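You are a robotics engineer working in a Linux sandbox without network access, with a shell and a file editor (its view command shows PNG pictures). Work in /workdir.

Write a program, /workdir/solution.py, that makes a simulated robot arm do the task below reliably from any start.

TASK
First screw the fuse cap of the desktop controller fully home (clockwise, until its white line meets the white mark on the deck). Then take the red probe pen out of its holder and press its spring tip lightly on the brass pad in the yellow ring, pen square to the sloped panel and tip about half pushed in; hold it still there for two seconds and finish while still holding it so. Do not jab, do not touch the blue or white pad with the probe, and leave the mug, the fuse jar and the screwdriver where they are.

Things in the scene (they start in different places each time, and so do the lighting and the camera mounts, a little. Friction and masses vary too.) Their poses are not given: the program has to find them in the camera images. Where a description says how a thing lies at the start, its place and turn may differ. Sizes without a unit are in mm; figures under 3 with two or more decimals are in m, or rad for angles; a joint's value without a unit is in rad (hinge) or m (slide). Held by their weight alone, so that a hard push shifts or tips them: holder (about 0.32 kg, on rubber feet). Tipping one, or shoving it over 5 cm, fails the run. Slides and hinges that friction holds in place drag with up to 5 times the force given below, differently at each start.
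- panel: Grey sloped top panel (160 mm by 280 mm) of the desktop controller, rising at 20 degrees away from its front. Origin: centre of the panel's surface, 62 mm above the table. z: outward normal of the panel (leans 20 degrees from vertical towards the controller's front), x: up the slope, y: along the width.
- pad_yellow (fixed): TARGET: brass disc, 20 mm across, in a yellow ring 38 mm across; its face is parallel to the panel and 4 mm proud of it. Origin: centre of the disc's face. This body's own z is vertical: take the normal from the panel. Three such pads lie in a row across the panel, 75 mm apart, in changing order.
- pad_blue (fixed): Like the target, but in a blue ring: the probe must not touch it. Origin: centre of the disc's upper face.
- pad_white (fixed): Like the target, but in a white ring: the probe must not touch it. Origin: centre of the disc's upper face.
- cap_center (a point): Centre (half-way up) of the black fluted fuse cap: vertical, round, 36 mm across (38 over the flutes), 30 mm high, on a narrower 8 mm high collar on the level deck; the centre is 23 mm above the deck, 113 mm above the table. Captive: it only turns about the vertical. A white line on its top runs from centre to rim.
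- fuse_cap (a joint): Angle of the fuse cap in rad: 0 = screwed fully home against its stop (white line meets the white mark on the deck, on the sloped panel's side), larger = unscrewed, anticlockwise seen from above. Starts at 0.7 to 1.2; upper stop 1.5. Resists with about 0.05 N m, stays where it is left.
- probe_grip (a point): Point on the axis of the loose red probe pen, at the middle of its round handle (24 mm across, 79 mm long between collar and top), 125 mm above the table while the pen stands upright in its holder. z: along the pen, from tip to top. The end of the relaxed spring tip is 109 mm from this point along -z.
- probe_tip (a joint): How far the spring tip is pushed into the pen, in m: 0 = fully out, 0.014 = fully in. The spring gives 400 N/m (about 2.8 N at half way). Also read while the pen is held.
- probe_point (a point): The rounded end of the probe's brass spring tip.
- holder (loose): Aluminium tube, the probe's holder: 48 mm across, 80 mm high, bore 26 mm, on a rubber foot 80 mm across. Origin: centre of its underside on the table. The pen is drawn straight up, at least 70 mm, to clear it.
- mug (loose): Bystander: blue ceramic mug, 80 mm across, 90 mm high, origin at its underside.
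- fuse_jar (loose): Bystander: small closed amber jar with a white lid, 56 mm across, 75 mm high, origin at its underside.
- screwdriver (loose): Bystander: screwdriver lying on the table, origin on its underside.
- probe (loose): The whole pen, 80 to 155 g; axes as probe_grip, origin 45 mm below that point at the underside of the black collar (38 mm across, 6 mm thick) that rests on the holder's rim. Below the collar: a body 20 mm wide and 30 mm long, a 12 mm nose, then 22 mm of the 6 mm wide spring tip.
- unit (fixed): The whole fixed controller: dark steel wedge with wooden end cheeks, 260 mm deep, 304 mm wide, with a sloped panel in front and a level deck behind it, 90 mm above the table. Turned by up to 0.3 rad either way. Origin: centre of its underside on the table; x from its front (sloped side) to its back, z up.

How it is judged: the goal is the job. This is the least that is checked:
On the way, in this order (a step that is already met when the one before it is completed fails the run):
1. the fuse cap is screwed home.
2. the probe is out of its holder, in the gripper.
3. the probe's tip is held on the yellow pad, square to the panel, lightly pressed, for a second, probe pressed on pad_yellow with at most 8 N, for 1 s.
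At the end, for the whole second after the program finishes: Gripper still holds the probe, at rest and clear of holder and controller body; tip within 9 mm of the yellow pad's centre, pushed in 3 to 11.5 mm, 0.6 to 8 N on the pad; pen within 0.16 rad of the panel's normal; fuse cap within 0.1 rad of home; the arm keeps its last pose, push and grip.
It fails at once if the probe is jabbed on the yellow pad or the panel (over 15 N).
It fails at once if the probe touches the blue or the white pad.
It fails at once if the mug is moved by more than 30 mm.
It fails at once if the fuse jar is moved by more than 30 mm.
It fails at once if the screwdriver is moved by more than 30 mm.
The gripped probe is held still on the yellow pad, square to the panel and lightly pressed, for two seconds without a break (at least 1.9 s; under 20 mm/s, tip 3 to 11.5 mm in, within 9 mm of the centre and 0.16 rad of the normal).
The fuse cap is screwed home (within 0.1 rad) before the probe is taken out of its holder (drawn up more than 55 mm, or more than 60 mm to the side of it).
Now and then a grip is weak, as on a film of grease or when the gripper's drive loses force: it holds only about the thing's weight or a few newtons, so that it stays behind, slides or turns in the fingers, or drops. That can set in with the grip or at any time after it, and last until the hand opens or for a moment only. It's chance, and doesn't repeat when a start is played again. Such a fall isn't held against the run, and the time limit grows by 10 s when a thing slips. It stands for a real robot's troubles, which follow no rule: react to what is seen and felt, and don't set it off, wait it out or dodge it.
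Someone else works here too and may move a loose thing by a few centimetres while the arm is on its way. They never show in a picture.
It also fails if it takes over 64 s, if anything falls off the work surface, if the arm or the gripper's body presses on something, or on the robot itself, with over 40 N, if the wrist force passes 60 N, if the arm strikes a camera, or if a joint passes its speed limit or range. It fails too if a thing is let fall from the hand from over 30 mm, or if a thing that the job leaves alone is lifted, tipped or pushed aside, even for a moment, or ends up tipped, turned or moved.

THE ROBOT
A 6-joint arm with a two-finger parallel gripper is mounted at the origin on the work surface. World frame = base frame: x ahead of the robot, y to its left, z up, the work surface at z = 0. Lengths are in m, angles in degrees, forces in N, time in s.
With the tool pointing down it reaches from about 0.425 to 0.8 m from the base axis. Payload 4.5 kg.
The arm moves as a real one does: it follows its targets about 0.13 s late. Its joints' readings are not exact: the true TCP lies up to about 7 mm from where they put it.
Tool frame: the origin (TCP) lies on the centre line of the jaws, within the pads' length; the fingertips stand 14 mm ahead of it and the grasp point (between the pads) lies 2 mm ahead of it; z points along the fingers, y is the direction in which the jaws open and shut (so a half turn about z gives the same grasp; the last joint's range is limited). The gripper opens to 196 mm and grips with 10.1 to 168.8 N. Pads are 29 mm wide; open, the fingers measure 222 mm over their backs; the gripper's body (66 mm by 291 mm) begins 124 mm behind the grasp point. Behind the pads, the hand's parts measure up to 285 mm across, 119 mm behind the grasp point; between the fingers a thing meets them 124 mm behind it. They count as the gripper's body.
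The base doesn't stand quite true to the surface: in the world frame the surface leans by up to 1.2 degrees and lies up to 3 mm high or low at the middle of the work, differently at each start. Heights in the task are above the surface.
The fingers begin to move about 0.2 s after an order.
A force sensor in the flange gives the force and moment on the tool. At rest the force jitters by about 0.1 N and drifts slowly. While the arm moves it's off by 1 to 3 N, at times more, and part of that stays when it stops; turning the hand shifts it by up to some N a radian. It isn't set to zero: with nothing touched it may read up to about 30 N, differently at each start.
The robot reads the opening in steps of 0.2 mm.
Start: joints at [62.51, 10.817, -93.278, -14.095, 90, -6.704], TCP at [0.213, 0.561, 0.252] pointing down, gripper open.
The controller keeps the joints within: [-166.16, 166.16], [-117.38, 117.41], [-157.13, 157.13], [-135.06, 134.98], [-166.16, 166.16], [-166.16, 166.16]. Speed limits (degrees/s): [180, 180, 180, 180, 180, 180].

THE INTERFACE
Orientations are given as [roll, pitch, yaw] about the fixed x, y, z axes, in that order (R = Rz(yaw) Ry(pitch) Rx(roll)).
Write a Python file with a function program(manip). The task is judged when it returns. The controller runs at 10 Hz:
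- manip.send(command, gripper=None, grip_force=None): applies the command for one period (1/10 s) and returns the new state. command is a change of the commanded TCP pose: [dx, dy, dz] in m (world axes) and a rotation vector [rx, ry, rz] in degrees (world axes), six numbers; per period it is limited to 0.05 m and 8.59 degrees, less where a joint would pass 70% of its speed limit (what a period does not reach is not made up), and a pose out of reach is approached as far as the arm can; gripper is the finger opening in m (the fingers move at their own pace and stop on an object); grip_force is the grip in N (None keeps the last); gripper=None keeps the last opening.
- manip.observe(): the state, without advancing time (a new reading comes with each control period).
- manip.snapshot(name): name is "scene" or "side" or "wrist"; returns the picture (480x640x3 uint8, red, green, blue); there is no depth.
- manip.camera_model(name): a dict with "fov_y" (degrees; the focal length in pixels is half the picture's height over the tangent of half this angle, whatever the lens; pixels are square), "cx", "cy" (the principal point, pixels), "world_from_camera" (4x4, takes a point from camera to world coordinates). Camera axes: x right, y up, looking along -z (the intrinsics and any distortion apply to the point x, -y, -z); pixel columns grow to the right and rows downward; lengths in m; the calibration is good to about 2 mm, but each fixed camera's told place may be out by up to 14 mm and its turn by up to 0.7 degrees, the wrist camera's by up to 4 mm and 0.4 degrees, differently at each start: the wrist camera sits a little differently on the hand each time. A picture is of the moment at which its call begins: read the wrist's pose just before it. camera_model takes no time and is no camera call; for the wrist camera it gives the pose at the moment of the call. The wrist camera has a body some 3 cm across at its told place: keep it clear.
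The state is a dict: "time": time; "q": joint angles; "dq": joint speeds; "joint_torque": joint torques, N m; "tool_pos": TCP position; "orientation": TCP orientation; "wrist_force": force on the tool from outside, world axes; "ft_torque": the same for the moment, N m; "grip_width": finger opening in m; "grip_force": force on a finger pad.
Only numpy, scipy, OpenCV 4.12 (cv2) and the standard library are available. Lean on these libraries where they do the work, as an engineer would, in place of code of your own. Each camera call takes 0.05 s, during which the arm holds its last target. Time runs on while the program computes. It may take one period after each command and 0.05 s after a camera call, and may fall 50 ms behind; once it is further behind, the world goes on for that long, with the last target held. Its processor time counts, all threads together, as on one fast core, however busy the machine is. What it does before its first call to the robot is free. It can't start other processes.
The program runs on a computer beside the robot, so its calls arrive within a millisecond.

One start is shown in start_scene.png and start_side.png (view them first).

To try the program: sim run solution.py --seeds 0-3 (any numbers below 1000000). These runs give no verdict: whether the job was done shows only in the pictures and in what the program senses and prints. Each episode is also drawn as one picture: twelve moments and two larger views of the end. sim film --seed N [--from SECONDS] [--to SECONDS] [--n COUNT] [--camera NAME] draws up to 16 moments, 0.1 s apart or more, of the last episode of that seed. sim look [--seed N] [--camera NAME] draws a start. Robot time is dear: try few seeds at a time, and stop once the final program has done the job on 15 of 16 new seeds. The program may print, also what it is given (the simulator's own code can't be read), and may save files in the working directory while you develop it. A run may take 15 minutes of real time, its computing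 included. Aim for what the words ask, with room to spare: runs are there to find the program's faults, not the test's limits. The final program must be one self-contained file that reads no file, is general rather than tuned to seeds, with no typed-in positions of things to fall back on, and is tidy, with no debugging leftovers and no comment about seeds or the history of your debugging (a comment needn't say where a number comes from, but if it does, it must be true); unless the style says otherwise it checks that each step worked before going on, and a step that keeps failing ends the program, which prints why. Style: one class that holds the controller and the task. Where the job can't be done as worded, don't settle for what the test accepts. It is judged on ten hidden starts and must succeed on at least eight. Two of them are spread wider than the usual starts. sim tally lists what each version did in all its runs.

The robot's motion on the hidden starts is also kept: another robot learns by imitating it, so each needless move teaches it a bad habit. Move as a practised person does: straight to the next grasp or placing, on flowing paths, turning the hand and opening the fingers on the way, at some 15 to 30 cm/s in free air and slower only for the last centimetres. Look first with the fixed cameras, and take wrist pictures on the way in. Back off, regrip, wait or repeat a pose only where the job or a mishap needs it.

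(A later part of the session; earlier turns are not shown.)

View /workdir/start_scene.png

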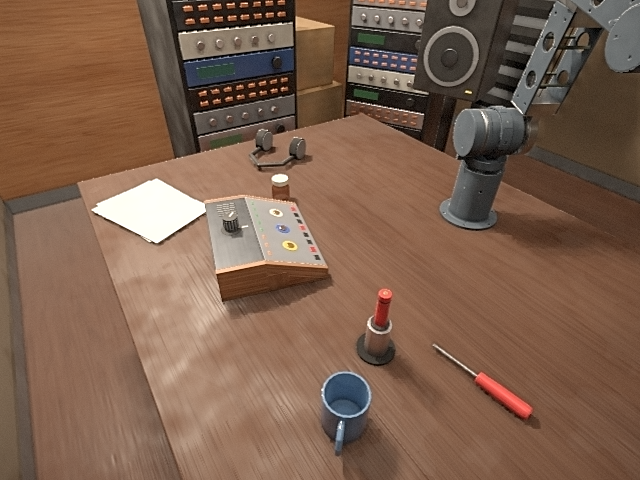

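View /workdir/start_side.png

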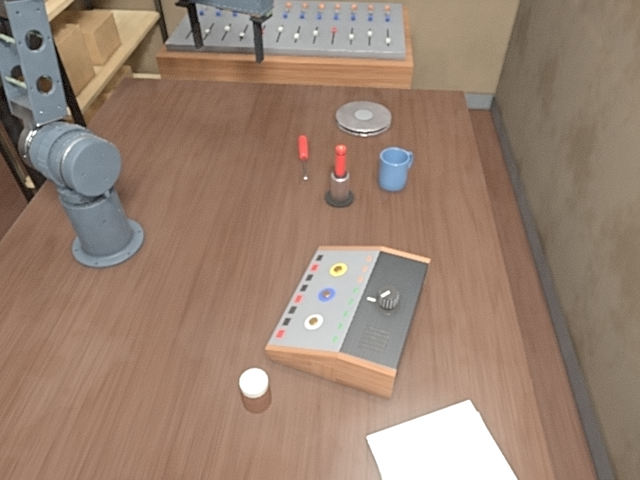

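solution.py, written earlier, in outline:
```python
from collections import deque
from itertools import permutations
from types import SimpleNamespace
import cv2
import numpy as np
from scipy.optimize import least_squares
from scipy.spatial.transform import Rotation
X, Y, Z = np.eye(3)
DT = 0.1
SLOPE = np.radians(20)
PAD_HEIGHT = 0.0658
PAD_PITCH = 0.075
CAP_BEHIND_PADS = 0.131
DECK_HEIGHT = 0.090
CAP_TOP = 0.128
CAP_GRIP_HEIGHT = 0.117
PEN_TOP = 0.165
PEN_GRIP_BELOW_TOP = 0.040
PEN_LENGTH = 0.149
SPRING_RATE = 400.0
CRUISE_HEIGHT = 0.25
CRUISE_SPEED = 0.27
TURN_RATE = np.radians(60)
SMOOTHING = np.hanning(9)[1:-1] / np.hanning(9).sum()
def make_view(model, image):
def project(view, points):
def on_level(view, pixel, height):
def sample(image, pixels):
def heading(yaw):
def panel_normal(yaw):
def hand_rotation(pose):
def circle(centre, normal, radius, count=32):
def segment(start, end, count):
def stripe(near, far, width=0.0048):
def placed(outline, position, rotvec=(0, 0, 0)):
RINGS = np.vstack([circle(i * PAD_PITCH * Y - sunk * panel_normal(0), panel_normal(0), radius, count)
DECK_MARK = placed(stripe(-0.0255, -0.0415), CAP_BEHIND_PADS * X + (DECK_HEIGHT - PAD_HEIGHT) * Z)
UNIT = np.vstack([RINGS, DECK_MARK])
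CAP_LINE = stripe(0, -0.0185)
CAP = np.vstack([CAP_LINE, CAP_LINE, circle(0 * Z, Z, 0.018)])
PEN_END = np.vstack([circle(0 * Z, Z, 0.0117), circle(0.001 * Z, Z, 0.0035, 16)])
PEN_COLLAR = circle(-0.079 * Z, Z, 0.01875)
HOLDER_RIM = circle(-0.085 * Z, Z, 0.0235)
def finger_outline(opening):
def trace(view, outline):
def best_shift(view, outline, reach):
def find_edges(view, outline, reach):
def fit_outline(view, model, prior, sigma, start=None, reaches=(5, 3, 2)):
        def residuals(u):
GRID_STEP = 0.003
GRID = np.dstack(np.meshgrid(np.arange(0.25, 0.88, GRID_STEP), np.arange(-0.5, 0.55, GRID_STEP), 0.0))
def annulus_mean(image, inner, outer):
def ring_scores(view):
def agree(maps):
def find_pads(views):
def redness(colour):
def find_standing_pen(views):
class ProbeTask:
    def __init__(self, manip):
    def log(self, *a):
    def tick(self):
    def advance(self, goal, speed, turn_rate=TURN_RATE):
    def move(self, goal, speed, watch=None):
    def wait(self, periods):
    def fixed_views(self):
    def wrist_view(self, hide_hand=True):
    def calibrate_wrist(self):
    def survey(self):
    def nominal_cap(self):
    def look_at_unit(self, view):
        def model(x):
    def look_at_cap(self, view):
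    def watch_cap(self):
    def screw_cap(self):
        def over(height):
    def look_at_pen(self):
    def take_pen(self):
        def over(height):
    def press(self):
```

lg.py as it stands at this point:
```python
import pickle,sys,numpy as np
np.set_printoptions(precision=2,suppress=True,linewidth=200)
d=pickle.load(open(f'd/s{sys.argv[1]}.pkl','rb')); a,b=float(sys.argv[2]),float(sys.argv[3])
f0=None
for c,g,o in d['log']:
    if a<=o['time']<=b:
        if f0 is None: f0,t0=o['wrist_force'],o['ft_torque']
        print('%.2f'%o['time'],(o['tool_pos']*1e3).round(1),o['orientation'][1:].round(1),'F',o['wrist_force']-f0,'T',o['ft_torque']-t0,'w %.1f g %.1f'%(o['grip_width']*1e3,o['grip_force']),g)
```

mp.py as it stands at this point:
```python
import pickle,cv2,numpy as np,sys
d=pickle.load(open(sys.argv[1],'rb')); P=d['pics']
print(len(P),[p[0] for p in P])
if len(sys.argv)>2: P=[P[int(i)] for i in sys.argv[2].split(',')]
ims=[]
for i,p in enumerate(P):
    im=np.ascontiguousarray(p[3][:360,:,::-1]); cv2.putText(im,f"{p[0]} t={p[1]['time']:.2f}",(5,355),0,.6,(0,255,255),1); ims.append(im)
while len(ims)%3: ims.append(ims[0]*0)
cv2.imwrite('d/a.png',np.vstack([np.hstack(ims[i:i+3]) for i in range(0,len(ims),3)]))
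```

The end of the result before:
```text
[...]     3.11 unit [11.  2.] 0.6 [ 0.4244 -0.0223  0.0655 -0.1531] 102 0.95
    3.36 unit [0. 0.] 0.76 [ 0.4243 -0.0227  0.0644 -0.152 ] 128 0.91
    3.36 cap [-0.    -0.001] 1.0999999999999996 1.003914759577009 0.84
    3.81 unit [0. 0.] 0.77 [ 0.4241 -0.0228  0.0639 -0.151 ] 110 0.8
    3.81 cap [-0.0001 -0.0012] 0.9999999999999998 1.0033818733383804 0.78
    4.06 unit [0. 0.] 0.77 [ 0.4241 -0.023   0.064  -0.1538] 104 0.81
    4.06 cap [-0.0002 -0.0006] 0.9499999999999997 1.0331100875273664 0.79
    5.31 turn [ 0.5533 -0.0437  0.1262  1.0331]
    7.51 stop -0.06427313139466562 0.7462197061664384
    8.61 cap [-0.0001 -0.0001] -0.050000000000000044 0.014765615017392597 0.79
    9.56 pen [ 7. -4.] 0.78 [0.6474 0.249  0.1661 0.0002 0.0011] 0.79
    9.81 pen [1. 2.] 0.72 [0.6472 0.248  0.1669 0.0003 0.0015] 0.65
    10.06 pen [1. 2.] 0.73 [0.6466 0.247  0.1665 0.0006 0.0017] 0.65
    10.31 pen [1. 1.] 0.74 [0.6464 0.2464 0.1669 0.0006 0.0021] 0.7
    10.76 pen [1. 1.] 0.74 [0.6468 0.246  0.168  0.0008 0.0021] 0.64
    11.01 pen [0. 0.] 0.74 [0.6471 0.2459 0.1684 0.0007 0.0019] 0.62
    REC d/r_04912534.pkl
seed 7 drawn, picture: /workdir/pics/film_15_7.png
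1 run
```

```bash
cd /workdir; python3 lg.py 7 4.4 8.2; python3 lg.py 7 11.2 13.5;python3 lg.py 7 16.8 22.5; python3 mp.py d/s7.pkl 7,9,12,14,16,17,18,20,24,28,31,33,35,36,-1
```

View /workdir/d/a.png

View /workdir/pics/film_15_7.png

```text
4.41 [554.  -43.2 132.9] [ 0.  88.1] F [0. 0. 0.] T [0. 0. 0.] w 70.0 g 0.0 0.07
4.51 [553.8 -43.2 125.6] [ 0.  88.1] F [-0.38  0.86 -0.72] T [-0.01 -0.02 -0.03] w 70.0 g 0.0 0.07
4.61 [553.6 -43.3 120.6] [ 0.  88.1] F [-0.97  1.5  -0.53] T [ 0.01 -0.02 -0.03] w 70.0 g 0.0 0.07
4.71 [553.5 -43.3 117.8] [ 0.  88.1] F [-0.02  0.67  0.55] T [-0.01 -0.01 -0.01] w 70.0 g 0.0 0.02
4.81 [553.5 -43.3 116.6] [ 0.  88.1] F [-0.48  1.03  0.85] T [ 0.   -0.01 -0.  ] w 70.0 g 0.0 0.02
4.91 [553.6 -43.3 116.3] [ 0.  88.1] F [-0.25  0.54  0.84] T [-0.   -0.02  0.  ] w 56.2 g 0.0 0.02
5.01 [553.7 -43.3 116.3] [ 0.  88.1] F [22.12 -0.77 -7.42] T [-0.69 -7.13 -0.04] w 35.4 g 36.6 0.02
5.11 [553.9 -43.3 116.3] [-0.  88.1] F [ 6.37 -0.23 -3.49] T [-0.2  -1.81 -0.03] w 35.4 g 39.9 0.02
5.21 [553.9 -43.3 116.3] [-0.  88.1] F [ 6.24 -0.12 -3.37] T [-0.2 -1.8 -0. ] w 35.4 g 39.9 0.02
5.31 [553.9 -43.3 116.3] [-0.  88.1] F [ 6.23 -0.13 -3.37] T [-0.21 -1.8  -0.02] w 35.4 g 39.9 0.02
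5.41 [553.9 -43.3 116.3] [-0.  88.1] F [ 6.32 -0.14 -3.36] T [-0.2  -1.8  -0.01] w 35.4 g 39.9 0.02
5.51 [553.9 -43.3 116.3] [-0. 88.] F [ 6.04  0.13 -3.04] T [-0.19 -1.8   0.2 ] w 35.4 g 39.9 0.02
5.61 [553.9 -43.3 116.3] [-0.  87.1] F [ 5.82 -0.03 -4.71] T [-0.19 -1.77  0.21] w 35.4 g 39.9 0.02
5.71 [553.9 -43.3 116.3] [-0.  85.3] F [ 6.65 -0.38 -3.79] T [-0.17 -1.74  0.21] w 35.4 g 39.9 0.02
5.81 [553.9 -43.4 116.3] [-0.  82.4] F [ 5.95 -0.42 -3.78] T [-0.16 -1.71  0.2 ] w 35.4 g 39.9 0.02
5.91 [553.9 -43.3 116.3] [-0.  78.3] F [ 6.01 -0.35 -3.35] T [-0.1  -1.61  0.21] w 35.4 g 39.9 0.02
6.01 [553.9 -43.3 116.3] [-0.  73.6] F [ 6.65 -0.4  -2.63] T [-0.06 -1.54  0.21] w 35.4 g 39.9 0.02
6.11 [553.9 -43.3 116.3] [-0.  68.6] F [ 6.57 -1.32 -3.56] T [-0.03 -1.45  0.19] w 35.4 g 39.9 0.02
6.21 [553.9 -43.3 116.3] [-0.  63.5] F [ 6.2  -0.19 -3.18] T [ 0.01 -1.37  0.19] w 35.4 g 39.9 0.02
6.31 [553.9 -43.3 116.3] [-0.  58.3] F [ 5.94 -1.34 -2.58] T [-0.01 -1.27  0.19] w 35.4 g 39.9 0.02
6.41 [553.9 -43.3 116.3] [-0.  53.4] F [ 6.68 -2.64 -3.1 ] T [ 0.01 -1.25  0.17] w 35.4 g 39.9 0.02
6.51 [553.9 -43.3 116.3] [-0.1 48.7] F [ 5.96 -2.43 -2.88] T [ 0.03 -1.26  0.17] w 35.4 g 39.9 0.02
6.61 [553.9 -43.3 116.3] [-0.1 44.4] F [ 7.71 -3.27 -1.33] T [ 0.05 -1.29  0.15] w 35.4 g 39.9 0.02
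6.71 [553.9 -43.3 116.3] [-0.1 40.9] F [ 7.33 -2.61 -3.8 ] T [ 0.04 -1.35  0.15] w 35.4 g 39.9 0.02
6.81 [553.9 -43.3 116.3] [-0.1 38. ] F [ 6.89 -4.31 -2.92] T [ 0.02 -1.41  0.13] w 35.4 g 39.9 0.02
6.91 [553.9 -43.2 116.2] [-0.1 35.8] F [ 7.2  -3.43 -3.26] T [ 0.03 -1.44  0.15] w 35.4 g 39.9 0.02
7.01 [553.9 -43.3 116.3] [-0.1 34.1] F [ 7.22 -3.89 -3.5 ] T [ 0.08 -1.46  0.15] w 35.4 g 39.9 0.02
7.11 [553.9 -43.2 116.3] [-0.1 32.8] F [ 7.52 -4.14 -3.17] T [ 0.08 -1.45  0.13] w 35.4 g 39.9 0.02
7.21 [553.9 -43.2 116.3] [-0.1 31.7] F [ 7.09 -3.9  -3.12] T [ 0.11 -1.48  0.13] w 35.4 g 39.9 0.02
7.31 [553.9 -43.2 116.3] [-0.1 30.7] F [ 7.67 -3.57 -2.73] T [ 0.11 -1.49  0.12] w 35.4 g 39.9 0.02
7.41 [553.9 -43.2 116.3] [-0.1 29.8] F [ 7.03 -3.82 -2.73] T [ 0.12 -1.52  0.3 ] w 35.4 g 39.9 0.02
7.51 [553.9 -43.2 116.3] [-0.1 29.1] F [ 7.09 -4.19 -3.1 ] T [ 0.1  -1.57  0.75] w 35.4 g 39.9 0.02
7.61 [553.9 -43.3 116.3] [-0.1 28.4] F [ 3.4  -4.77  0.29] T [-0.1  -0.52  0.86] w 35.4 g 39.9 0.07
7.71 [553.9 -43.3 116.3] [-0.1 28.1] F [ 8.06 -4.76 -2.54] T [-0.18 -1.77  1.  ] w 35.4 g 40.0 0.07
7.81 [553.8 -43.3 116.2] [-0.1 27.9] F [ 0.73 -1.89  0.29] T [-0.05 -0.06 -0.09] w 49.2 g 0.0 0.07
7.91 [553.8 -43.3 116.2] [-0.1 27.8] F [ 0.96 -2.02  0.12] T [-0.08 -0.05 -0.11] w 66.4 g 0.0 0.07
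8.01 [553.5 -43.3 116. ] [-0.  27.8] F [ 0.43 -2.37  0.76] T [-0.08 -0.06 -0.1 ] w 69.6 g 0.0 0.07
8.11 [552.7 -43.1 115.7] [ 0.1 27.8] F [ 0.47 -2.09 -1.46] T [-0.07 -0.02 -0.09] w 70.0 g 0.0 0.07
11.26 [646.9 246.8 159.4] [20.  27.8] F [0. 0. 0.] T [0. 0. 0.] w 70.0 g 0.0 0.07
11.36 [646.8 246.7 150.6] [20.  27.8] F [ 0.26  0.98 -1.66] T [ 0.   -0.02 -0.03] w 70.0 g 0.0 0.07
11.46 [647.1 246.8 143.2] [19.9 27.8] F [ 0.83  0.83 -1.79] T [ 0.02 -0.03 -0.04] w 70.0 g 0.0 0.07
11.56 [647.1 246.6 136.8] [19.9 27.8] F [-0.39  0.07 -1.8 ] T [ 0.01 -0.01 -0.02] w 70.0 g 0.0 0.07
11.66 [647.2 246.5 132.5] [20.  27.8] F [ 0.31  1.07 -1.37] T [ 0.03 -0.02 -0.01] w 70.0 g 0.0 0.0
11.76 [647.3 246.4 130.4] [20.  27.8] F [ 0.25  0.55 -1.03] T [ 0.02 -0.01 -0.01] w 70.0 g 0.0 0.0
11.86 [647.4 246.3 129.7] [20.  27.8] F [ 0.05  1.2  -1.41] T [ 0.03  0.   -0.  ] w 56.2 g 0.0 0.0
11.96 [647.4 246.3 129.5] [20.  27.8] F [ 0.03  0.96 -1.36] T [ 0.02  0.   -0.02] w 35.1 g 0.0 0.0
12.06 [647.4 246.4 129.5] [20.  27.8] F [-0.35  0.77  1.88] T [-0.15  0.55 -0.01] w 23.3 g 40.0 0.0
12.16 [647.4 246.4 129.5] [20.  27.8] F [-0.03  0.56  1.96] T [-0.12  0.47 -0.03] w 23.3 g 40.0 0.0
12.26 [647.4 246.4 129.5] [20.  27.8] F [-0.32  0.56  1.88] T [-0.13  0.48 -0.03] w 23.3 g 40.0 0.0
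12.36 [647.4 246.4 129.5] [20.  27.8] F [-0.21  0.33  1.59] T [-0.14  0.49 -0.03] w 23.3 g 40.0 0.0
12.51 [647.4 246.4 129.5] [20.  27.8] F [-0.44  0.54  2.16] T [-0.12  0.49 -0.03] w 23.3 g 40.0 0.0
12.66 [647.1 246.3 129.6] [20.  27.8] F [ 0.63  1.44 -2.68] T [ 0.08 -0.13 -0.04] w 23.3 g 40.0 0.0
12.76 [646.6 246.1 131.3] [20.1 27.8] F [ 0.36  1.39 -3.01] T [ 0.09 -0.1  -0.03] w 23.3 g 40.0 0.0
12.91 [646.8 246.2 137.3] [20.2 27.8] F [-0.22  2.2  -3.58] T [ 0.09 -0.13 -0.04] w 23.3 g 40.0 0.0
13.01 [646.8 246.2 146.1] [20.2 27.8] F [ 0.31  0.35 -4.02] T [ 0.07 -0.11 -0.01] w 23.3 g 40.0 0.0
13.16 [647.4 246.4 161.9] [20.  27.8] F [ 0.2   0.97 -4.92] T [ 0.1  -0.18 -0.02] w 23.3 g 40.0 0.0
13.26 [647.3 246.3 175.4] [20.  27.8] F [ 0.73  1.23 -3.97] T [ 0.03 -0.11 -0.02] w 23.3 g 40.0 0.0
13.41 [647.9 246.5 194.8] [19.8 27.8] F [ 0.43  0.41 -4.06] T [ 0.07 -0.14 -0.02] w 23.3 g 40.0 0.0
16.81 [369.6 -90.2 184.8] [-0.  -8.8] F [0. 0. 0.] T [0. 0. 0.] w 23.3 g 40.0 0.0
16.91 [370.9 -90.3 181.6] [-0.  -8.8] F [-1.34 -0.05 -0.08] T [ 0.01 -0.03  0.02] w 23.3 g 40.0 0.0
17.01 [371.8 -90.4 178.8] [-0.  -8.8] F [-0.66 -0.34 -0.13] T [-0.01 -0.02 -0.01] w 23.3 g 40.0 0.0
17.11 [372.5 -90.5 176.7] [-0.  -8.8] F [-0.85  0.64 -1.16] T [-0.01 -0.    0.03] w 23.3 g 40.0 0.0
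17.21 [373.1 -90.6 175.2] [-0.  -8.8] F [-0.54  0.14 -0.04] T [ 0.01 -0.02  0.02] w 23.3 g 40.0 0.0
17.31 [373.5 -90.6 174. ] [-0.  -8.8] F [-0.68  0.14  0.44] T [ 0.   -0.02  0.  ] w 23.3 g 40.0 0.0
17.41 [373.9 -90.7 173. ] [-0.  -8.8] F [-1.44  0.04 -0.13] T [-0.    0.    0.03] w 23.3 g 40.0 0.0
17.51 [374.2 -90.7 172.1] [-0.  -8.8] F [-0.94  0.29 -0.66] T [ 0.02 -0.01  0.02] w 23.3 g 40.0 0.0
17.61 [374.5 -90.8 171.2] [-0.  -8.8] F [-0.97  0.54  0.07] T [ 0.02 -0.01  0.01] w 23.3 g 40.0 0.0
17.71 [374.9 -90.8 170.2] [-0.  -8.8] F [-0.66 -0.05 -0.57] T [ 0.01  0.   -0.01] w 23.3 g 40.0 0.0
17.81 [375.2 -90.9 169.3] [-0.  -8.8] F [-1.25  0.29 -0.82] T [ 0.02 -0.    0.01] w 23.3 g 40.0 0.0
17.91 [375.5 -90.9 168.3] [-0.  -8.8] F [-1.3   1.42 -0.08] T [ 0.02 -0.01  0.01] w 23.3 g 40.0 0.0
18.01 [375.9 -91.  167.4] [-0.  -8.8] F [-1.03  0.35  0.3 ] T [0.02 0.   0.  ] w 23.3 g 40.0 0.0
18.11 [376.2 -91.1 166.5] [-0.  -8.8] F [-1.35  0.21 -0.07] T [ 0.01 -0.01  0.02] w 23.3 g 40.0 0.0
18.21 [376.5 -91.1 165.5] [-0.  -8.8] F [-1.32  0.06 -0.06] T [ 0.02 -0.01  0.01] w 23.3 g 40.0 0.0
18.31 [376.9 -91.2 164.6] [-0.  -8.8] F [-1.02 -0.33  0.19] T [0.03 0.02 0.02] w 23.3 g 40.0 0.0
18.41 [377.2 -91.2 163.7] [-0.  -8.8] F [-1.24  0.31  0.73] T [0.02 0.06 0.02] w 23.3 g 40.0 0.0
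18.51 [377.5 -91.3 162.9] [-0.  -8.8] F [-1.64  0.48  0.94] T [0.04 0.11 0.  ] w 23.3 g 40.0 0.0
18.61 [377.7 -91.3 162.3] [-0.  -8.8] F [-1.45 -0.09  0.72] T [0.03 0.13 0.  ] w 23.3 g 40.0 0.0
18.71 [377.9 -91.3 162. ] [-0.  -8.8] F [-1.98  0.17  1.35] T [0.05 0.14 0.  ] w 23.3 g 40.0 0.0
18.81 [378.  -91.3 161.8] [-0.  -8.8] F [-1.65  0.2   1.17] T [0.05 0.14 0.  ] w 23.3 g 40.0 0.0
18.91 [378.  -91.3 161.7] [-0.  -8.8] F [-2.02 -0.16  1.41] T [0.04 0.14 0.01] w 23.3 g 40.0 0.0
19.01 [378.  -91.3 161.6] [-0.  -8.8] F [-1.76 -0.34  1.25] T [ 0.04  0.13 -0.  ] w 23.3 g 40.0 0.0
19.16 [378.  -91.3 161.6] [-0.  -8.8] F [-1.62  0.    1.41] T [ 0.02  0.12 -0.01] w 23.3 g 40.0 0.0
19.26 [378.  -91.3 161.6] [-0.  -8.8] F [-1.77 -0.04  1.23] T [0.02 0.11 0.  ] w 23.3 g 40.0 0.0
19.36 [378.  -91.3 161.6] [-0.  -8.8] F [-1.41  0.23  1.34] T [0.02 0.11 0.01] w 23.3 g 40.0 0.0
19.46 [378.  -91.3 161.6] [-0.  -8.8] F [-1.69 -0.07  0.83] T [0.01 0.09 0.  ] w 23.3 g 40.0 0.0
19.56 [378.  -91.3 161.6] [-0.  -8.8] F [-1.69  0.28  1.45] T [0.01 0.1  0.01] w 23.3 g 40.0 0.0
19.66 [378.  -91.3 161.6] [-0.  -8.8] F [-1.75 -0.19  1.07] T [0.02 0.09 0.02] w 23.3 g 40.0 0.0
19.76 [378.  -91.3 161.6] [-0.  -8.8] F [-1.53 -0.11  1.01] T [-0.    0.1   0.01] w 23.3 g 40.0 0.0
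19.86 [378.  -91.3 161.6] [-0.  -8.8] F [-1.5  -0.06  0.66] T [0.01 0.09 0.  ] w 23.3 g 40.0 0.0
19.96 [378.  -91.3 161.6] [-0.  -8.8] F [-1.89 -0.06  0.8 ] T [0.01 0.09 0.01] w 23.3 g 40.0 0.0
20.06 [378.  -91.3 161.6] [-0.  -8.8] F [-1.64  0.16  0.94] T [-0.01  0.09  0.02] w 23.3 g 40.0 0.0
20.16 [378.  -91.3 161.6] [-0.  -8.8] F [-1.62  0.09  1.05] T [0.02 0.07 0.01] w 23.3 g 40.0 0.0
20.26 [378.  -91.3 161.6] [-0.  -8.8] F [-1.75 -0.14  1.  ] T [-0.01  0.08  0.01] w 23.3 g 40.0 0.0
20.36 [378.  -91.3 161.6] [-0.  -8.8] F [-1.55  0.06  1.03] T [0.02 0.08 0.02] w 23.3 g 40.0 0.0
20.46 [378.  -91.3 161.6] [-0.  -8.8] F [-1.68  0.12  1.02] T [0.03 0.09 0.  ] w 23.3 g 40.0 0.0
20.56 [378.  -91.3 161.6] [-0.  -8.8] F [-1.72  0.02  1.21] T [0.02 0.09 0.  ] w 23.3 g 40.0 0.0
20.66 [378.  -91.3 161.6] [-0.  -8.8] F [-1.81  0.03  0.94] T [0.01 0.08 0.01] w 23.3 g 40.0 0.0
20.76 [378.  -91.3 161.6] [-0.  -8.8] F [-1.73 -0.06  0.91] T [ 0.    0.08 -0.  ] w 23.3 g 40.0 0.0
20.86 [378.  -91.3 161.6] [-0.  -8.8] F [-1.19  0.05  1.11] T [0.01 0.08 0.01] w 23.3 g 40.0 0.0
20.96 [378.  -91.3 161.6] [-0.  -8.8] F [-1.64 -0.02  0.85] T [0.02 0.09 0.02] w 23.3 g 40.0 0.0
21.06 [378.  -91.3 161.6] [-0.  -8.8] F [-1.65  0.05  1.53] T [-0.02  0.08  0.01] w 23.3 g 40.0 0.0
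32 ['side', 'scene', 'wrist', 'wrist', 'wrist', 'wrist', 'wrist', 'wrist', 'wrist', 'wrist', 'wrist', 'wrist', 'wrist', 'wrist', 'wrist', 'wrist', 'wrist', 'wrist', 'wrist', 'wrist', 'wrist', 'wrist', 'wrist', 'wrist', 'wrist', 'wrist', 'wrist', 'wrist', 'wrist', 'wrist', 'wrist', 'wrist']
Traceback (most recent call last):
  File "/workdir/mp.py", line 4, in <module>
    if len(sys.argv)>2: P=[P[int(i)] for i in sys.argv[2].split(',')]
                           ~^^^^^^^^
IndexError: list index out of range
```

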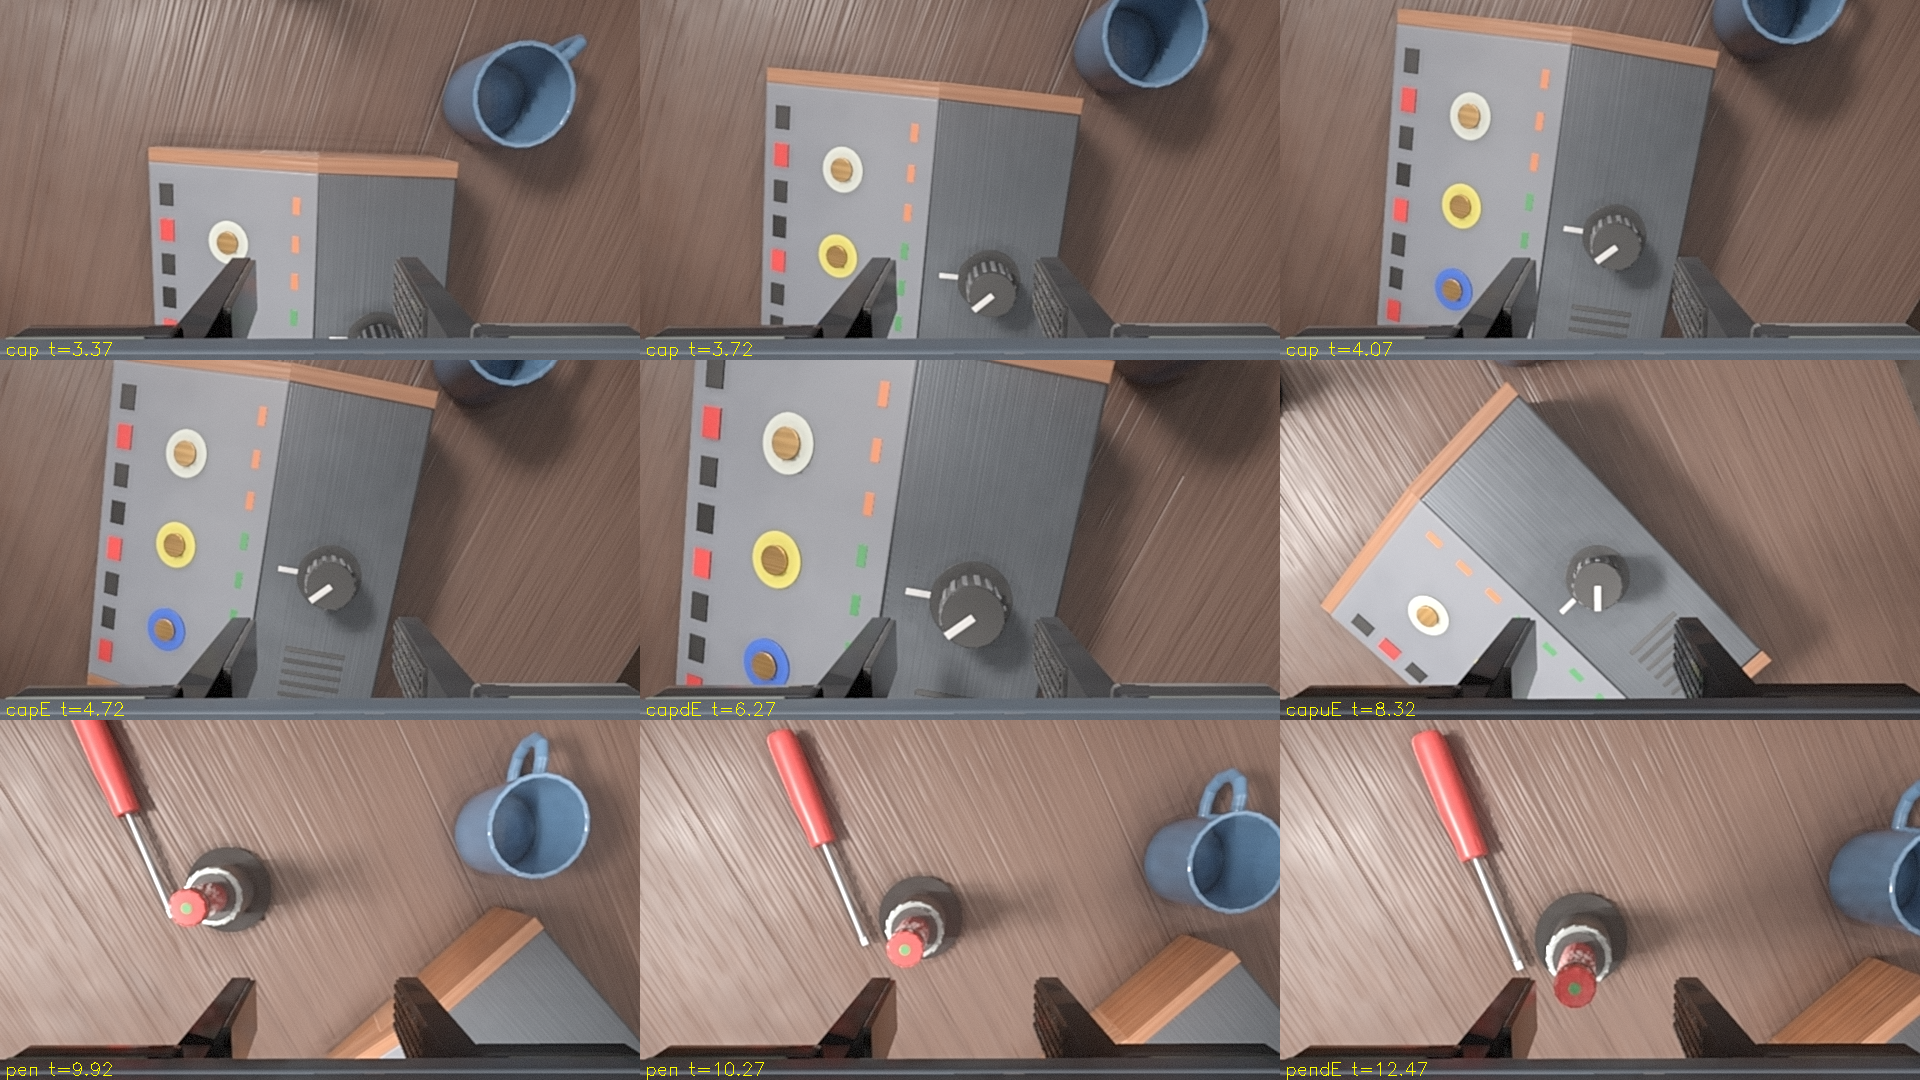

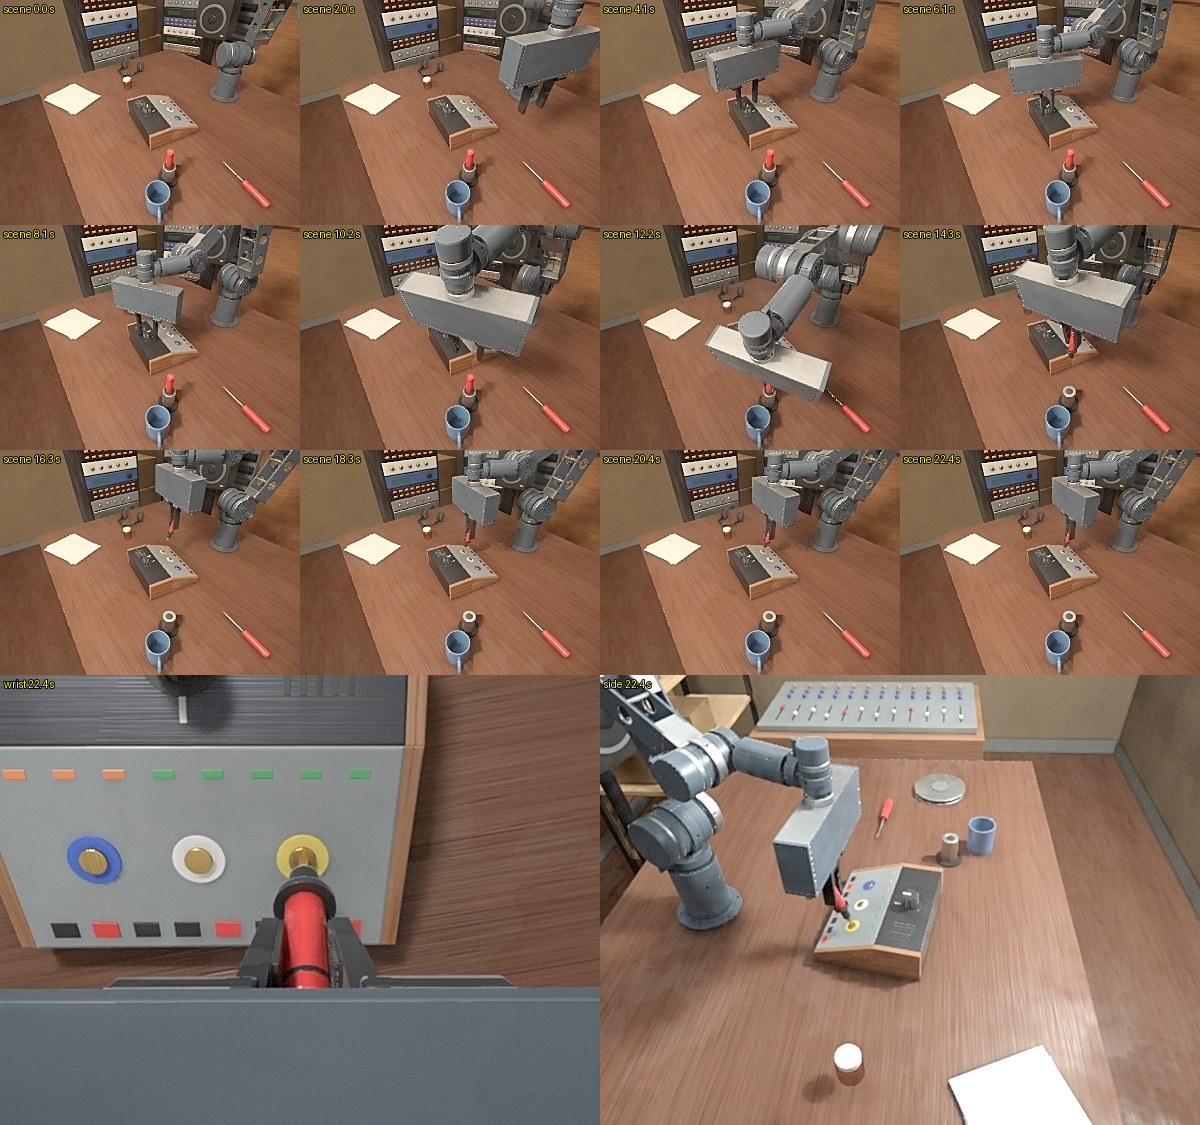

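```bash
cd /workdir; cat > zm.py <<'E'
import pickle,cv2,numpy as np,sys
P=[p for p in pickle.load(open(f'd/s{sys.argv[1]}.pkl','rb'))['pics'] if p[0]=='wrist' and float(sys.argv[2])<=p[1]['time']<=float(sys.argv[3])]
P=[P[i] for i in sorted(set(np.linspace(0,len(P)-1,12).round().astype(int)))]
ims=[]
for p in P:
    im=cv2.resize(p[3][130:340,265:385,::-1],None,fx=2.6,fy=2.6,interpolation=cv2.INTER_CUBIC); cv2.putText(im,f"{p[1]['time']:.2f}",(5,20),0,.6,(0,255,255),1); ims.append(im)
while len(ims)%6: ims.append(ims[0]*0)
cv2.imwrite('d/a.png',np.vstack([np.hstack(ims[i:i+6]) for i in range(0,len(ims),6)]))
E
python3 zm.py 7 11 23
```

View /workdir/d/a.png

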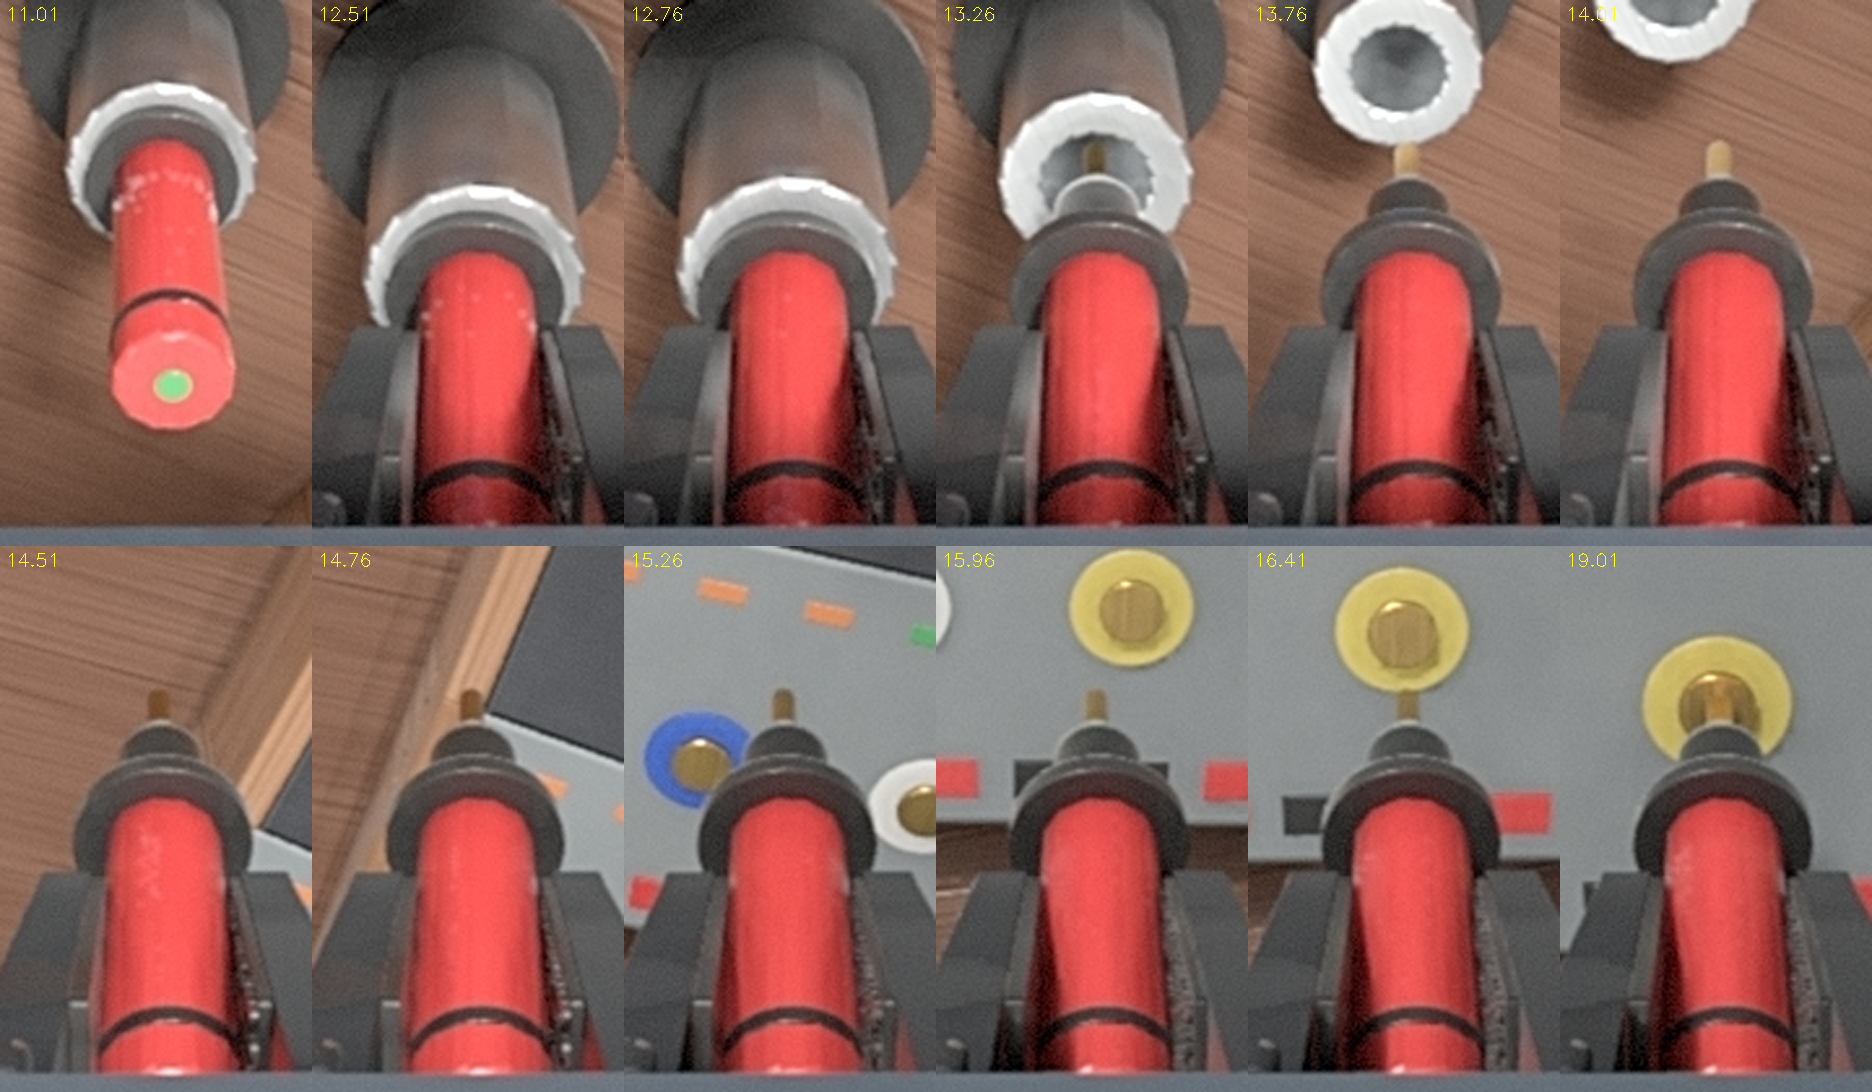

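```bash
cd /workdir; cat > rp.py <<'E'
import pickle,numpy as np,solution as S
np.set_printoptions(precision=2,suppress=True,linewidth=200)
class Fake:
    def __init__(s,seed):
        s.P=pickle.load(open(f'd/s{seed}.pkl','rb'))['pics']; s.W=[p for p in s.P if p[0]=='wrist']; s.p=s.W[0]
    def observe(s): return s.p[1]
    def camera_model(s,n): return (s.p if n=='wrist' else s.fx(n))[2]
    def snapshot(s,n): return (s.p if n=='wrist' else s.fx(n))[3]
    def fx(s,n): return min((p for p in s.P if p[0]==n),key=lambda p:abs(p[1]['time']-s.p[1]['time']))
    def at(s,t): s.p=min(s.W,key=lambda p:abs(p[1]['time']-t))
def task(seed):
    f=Fake(seed); t=S.ProbeTask(f); t.calibrate_wrist(); return f,t
E
cat > t.py <<'E'
from rp import *; from solution import *
f,t=task(7)
def arc(depth,r,half,n,centre=0):
    a=centre+np.radians(np.linspace(-half,half,n)); c,s=np.cos(a),np.sin(a)
    return np.stack([np.c_[r*c,r*s,0*a-depth],np.c_[-s,c,0*a]],1)
f.at(11.01); v=t.wrist_view(); yaw=v.hand.as_euler('xyz')[2]
def m(x): return placed(np.vstack([PEN_END[:32][8:],PEN_END[32:],arc(.079,.0118,70,15),arc(x[3],.012,55,13),arc(x[4],.012,55,13),arc(.085,.01875,60,13),arc(.085,.0236,90,21)]),x[:3],yaw*Z)
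for tt in(10.31,10.76,11.01):
    f.at(tt); v=t.wrist_view()
    r=fit_outline(v,m,[.6471,.246,.167,.013,.016],[.003,.003,.003,.003,.003],reaches=(3,2,2)); print(r.x*1e3,r.quality)
def held(v,x,d1=.0135,d2=.016):
    a,y,s,b=x[:4]
    o=np.vstack([arc(.079,.0118,70,15),arc(d1,.012,55,9),arc(d2,.012,55,9),arc(.085,.01875,65,13),arc(.079,.01875,12,4,1.5),arc(.079,.01875,12,4,-1.5),arc(.115,.0099,60,9)])
    tip=placed(arc(0,.003,90,9),-.146*Z,np.radians(26)*Y)
    o=placed(np.vstack([o,tip]),[a,y,s])
    return placed(o,v.tcp,(v.hand*Rotation.from_rotvec(np.pi*X)*Rotation.from_rotvec(-b*Y)).as_rotvec())
ims=[]
for p in f.W:
    if p[1]['time']<12.4: continue
    f.p=p; v=t.wrist_view(hide_hand=False)
    r=fit_outline(v,lambda x:held(v,x),[0,0,.038,SLOPE],[.002,.001,.004,.03],reaches=(4,2,2)); print(round(p[1]['time'],2),r.x*[1e3,1e3,1e3,57.3],round(r.quality,2))
    im=cv2.resize(v.image[130:340,265:385],None,fx=4,fy=4,interpolation=cv2.INTER_CUBIC)
    for q in project(v,held(v,r.x)[:,0]): cv2.circle(im,tuple(((q-[265,130]+.5)*4-.5).round().astype(int)),1,(0,255,0),-1)
    ims.append(im)
cv2.imwrite('d/a.png',np.hstack([ims[0],ims[5],ims[-3]])[...,::-1])
E
python3 t.py
```

View /workdir/d/a.png

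```text
0.26 mount [0. 0. 0.] 0.8529411764705882
[649.71 247.84 175.25  14.07  14.19] 0.7565217391304347
[649.62 247.82 173.34  14.03  14.05] 0.7739130434782608
[649.82 247.71 172.94  13.97  13.99] 0.7391304347826086
12.51 [ 2.    0.71 41.26 19.36] 0.57
12.76 [-0.82  0.71 37.24 20.76] 0.62
13.01 [ 1.63  0.75 40.51 19.99] 0.6
13.26 [ 2.22  0.7  41.62 19.43] 0.69
13.51 [ 2.05  0.88 41.05 19.89] 0.69
13.76 [ 2.56  1.03 41.91 19.68] 0.69
14.01 [ 2.25  0.87 41.42 19.78] 0.72
14.26 [ 1.99  0.83 41.05 19.84] 0.75
14.51 [ 0.9   0.77 39.67 20.06] 0.74
14.76 [ 0.52  0.77 39.14 20.24] 0.76
15.01 [ 0.58  0.82 39.21 20.22] 0.76
15.26 [ 0.68  0.82 39.39 20.13] 0.74
15.71 [ 0.57  0.82 39.26 20.14] 0.78
15.96 [ 2.21  0.73 41.55 19.77] 0.74
16.41 [ 0.    0.68 38.58 20.31] 0.71
16.66 [ 0.76  0.78 39.52 19.91] 0.71
19.01 [ 1.39  0.85 40.38 19.76] 0.65
```

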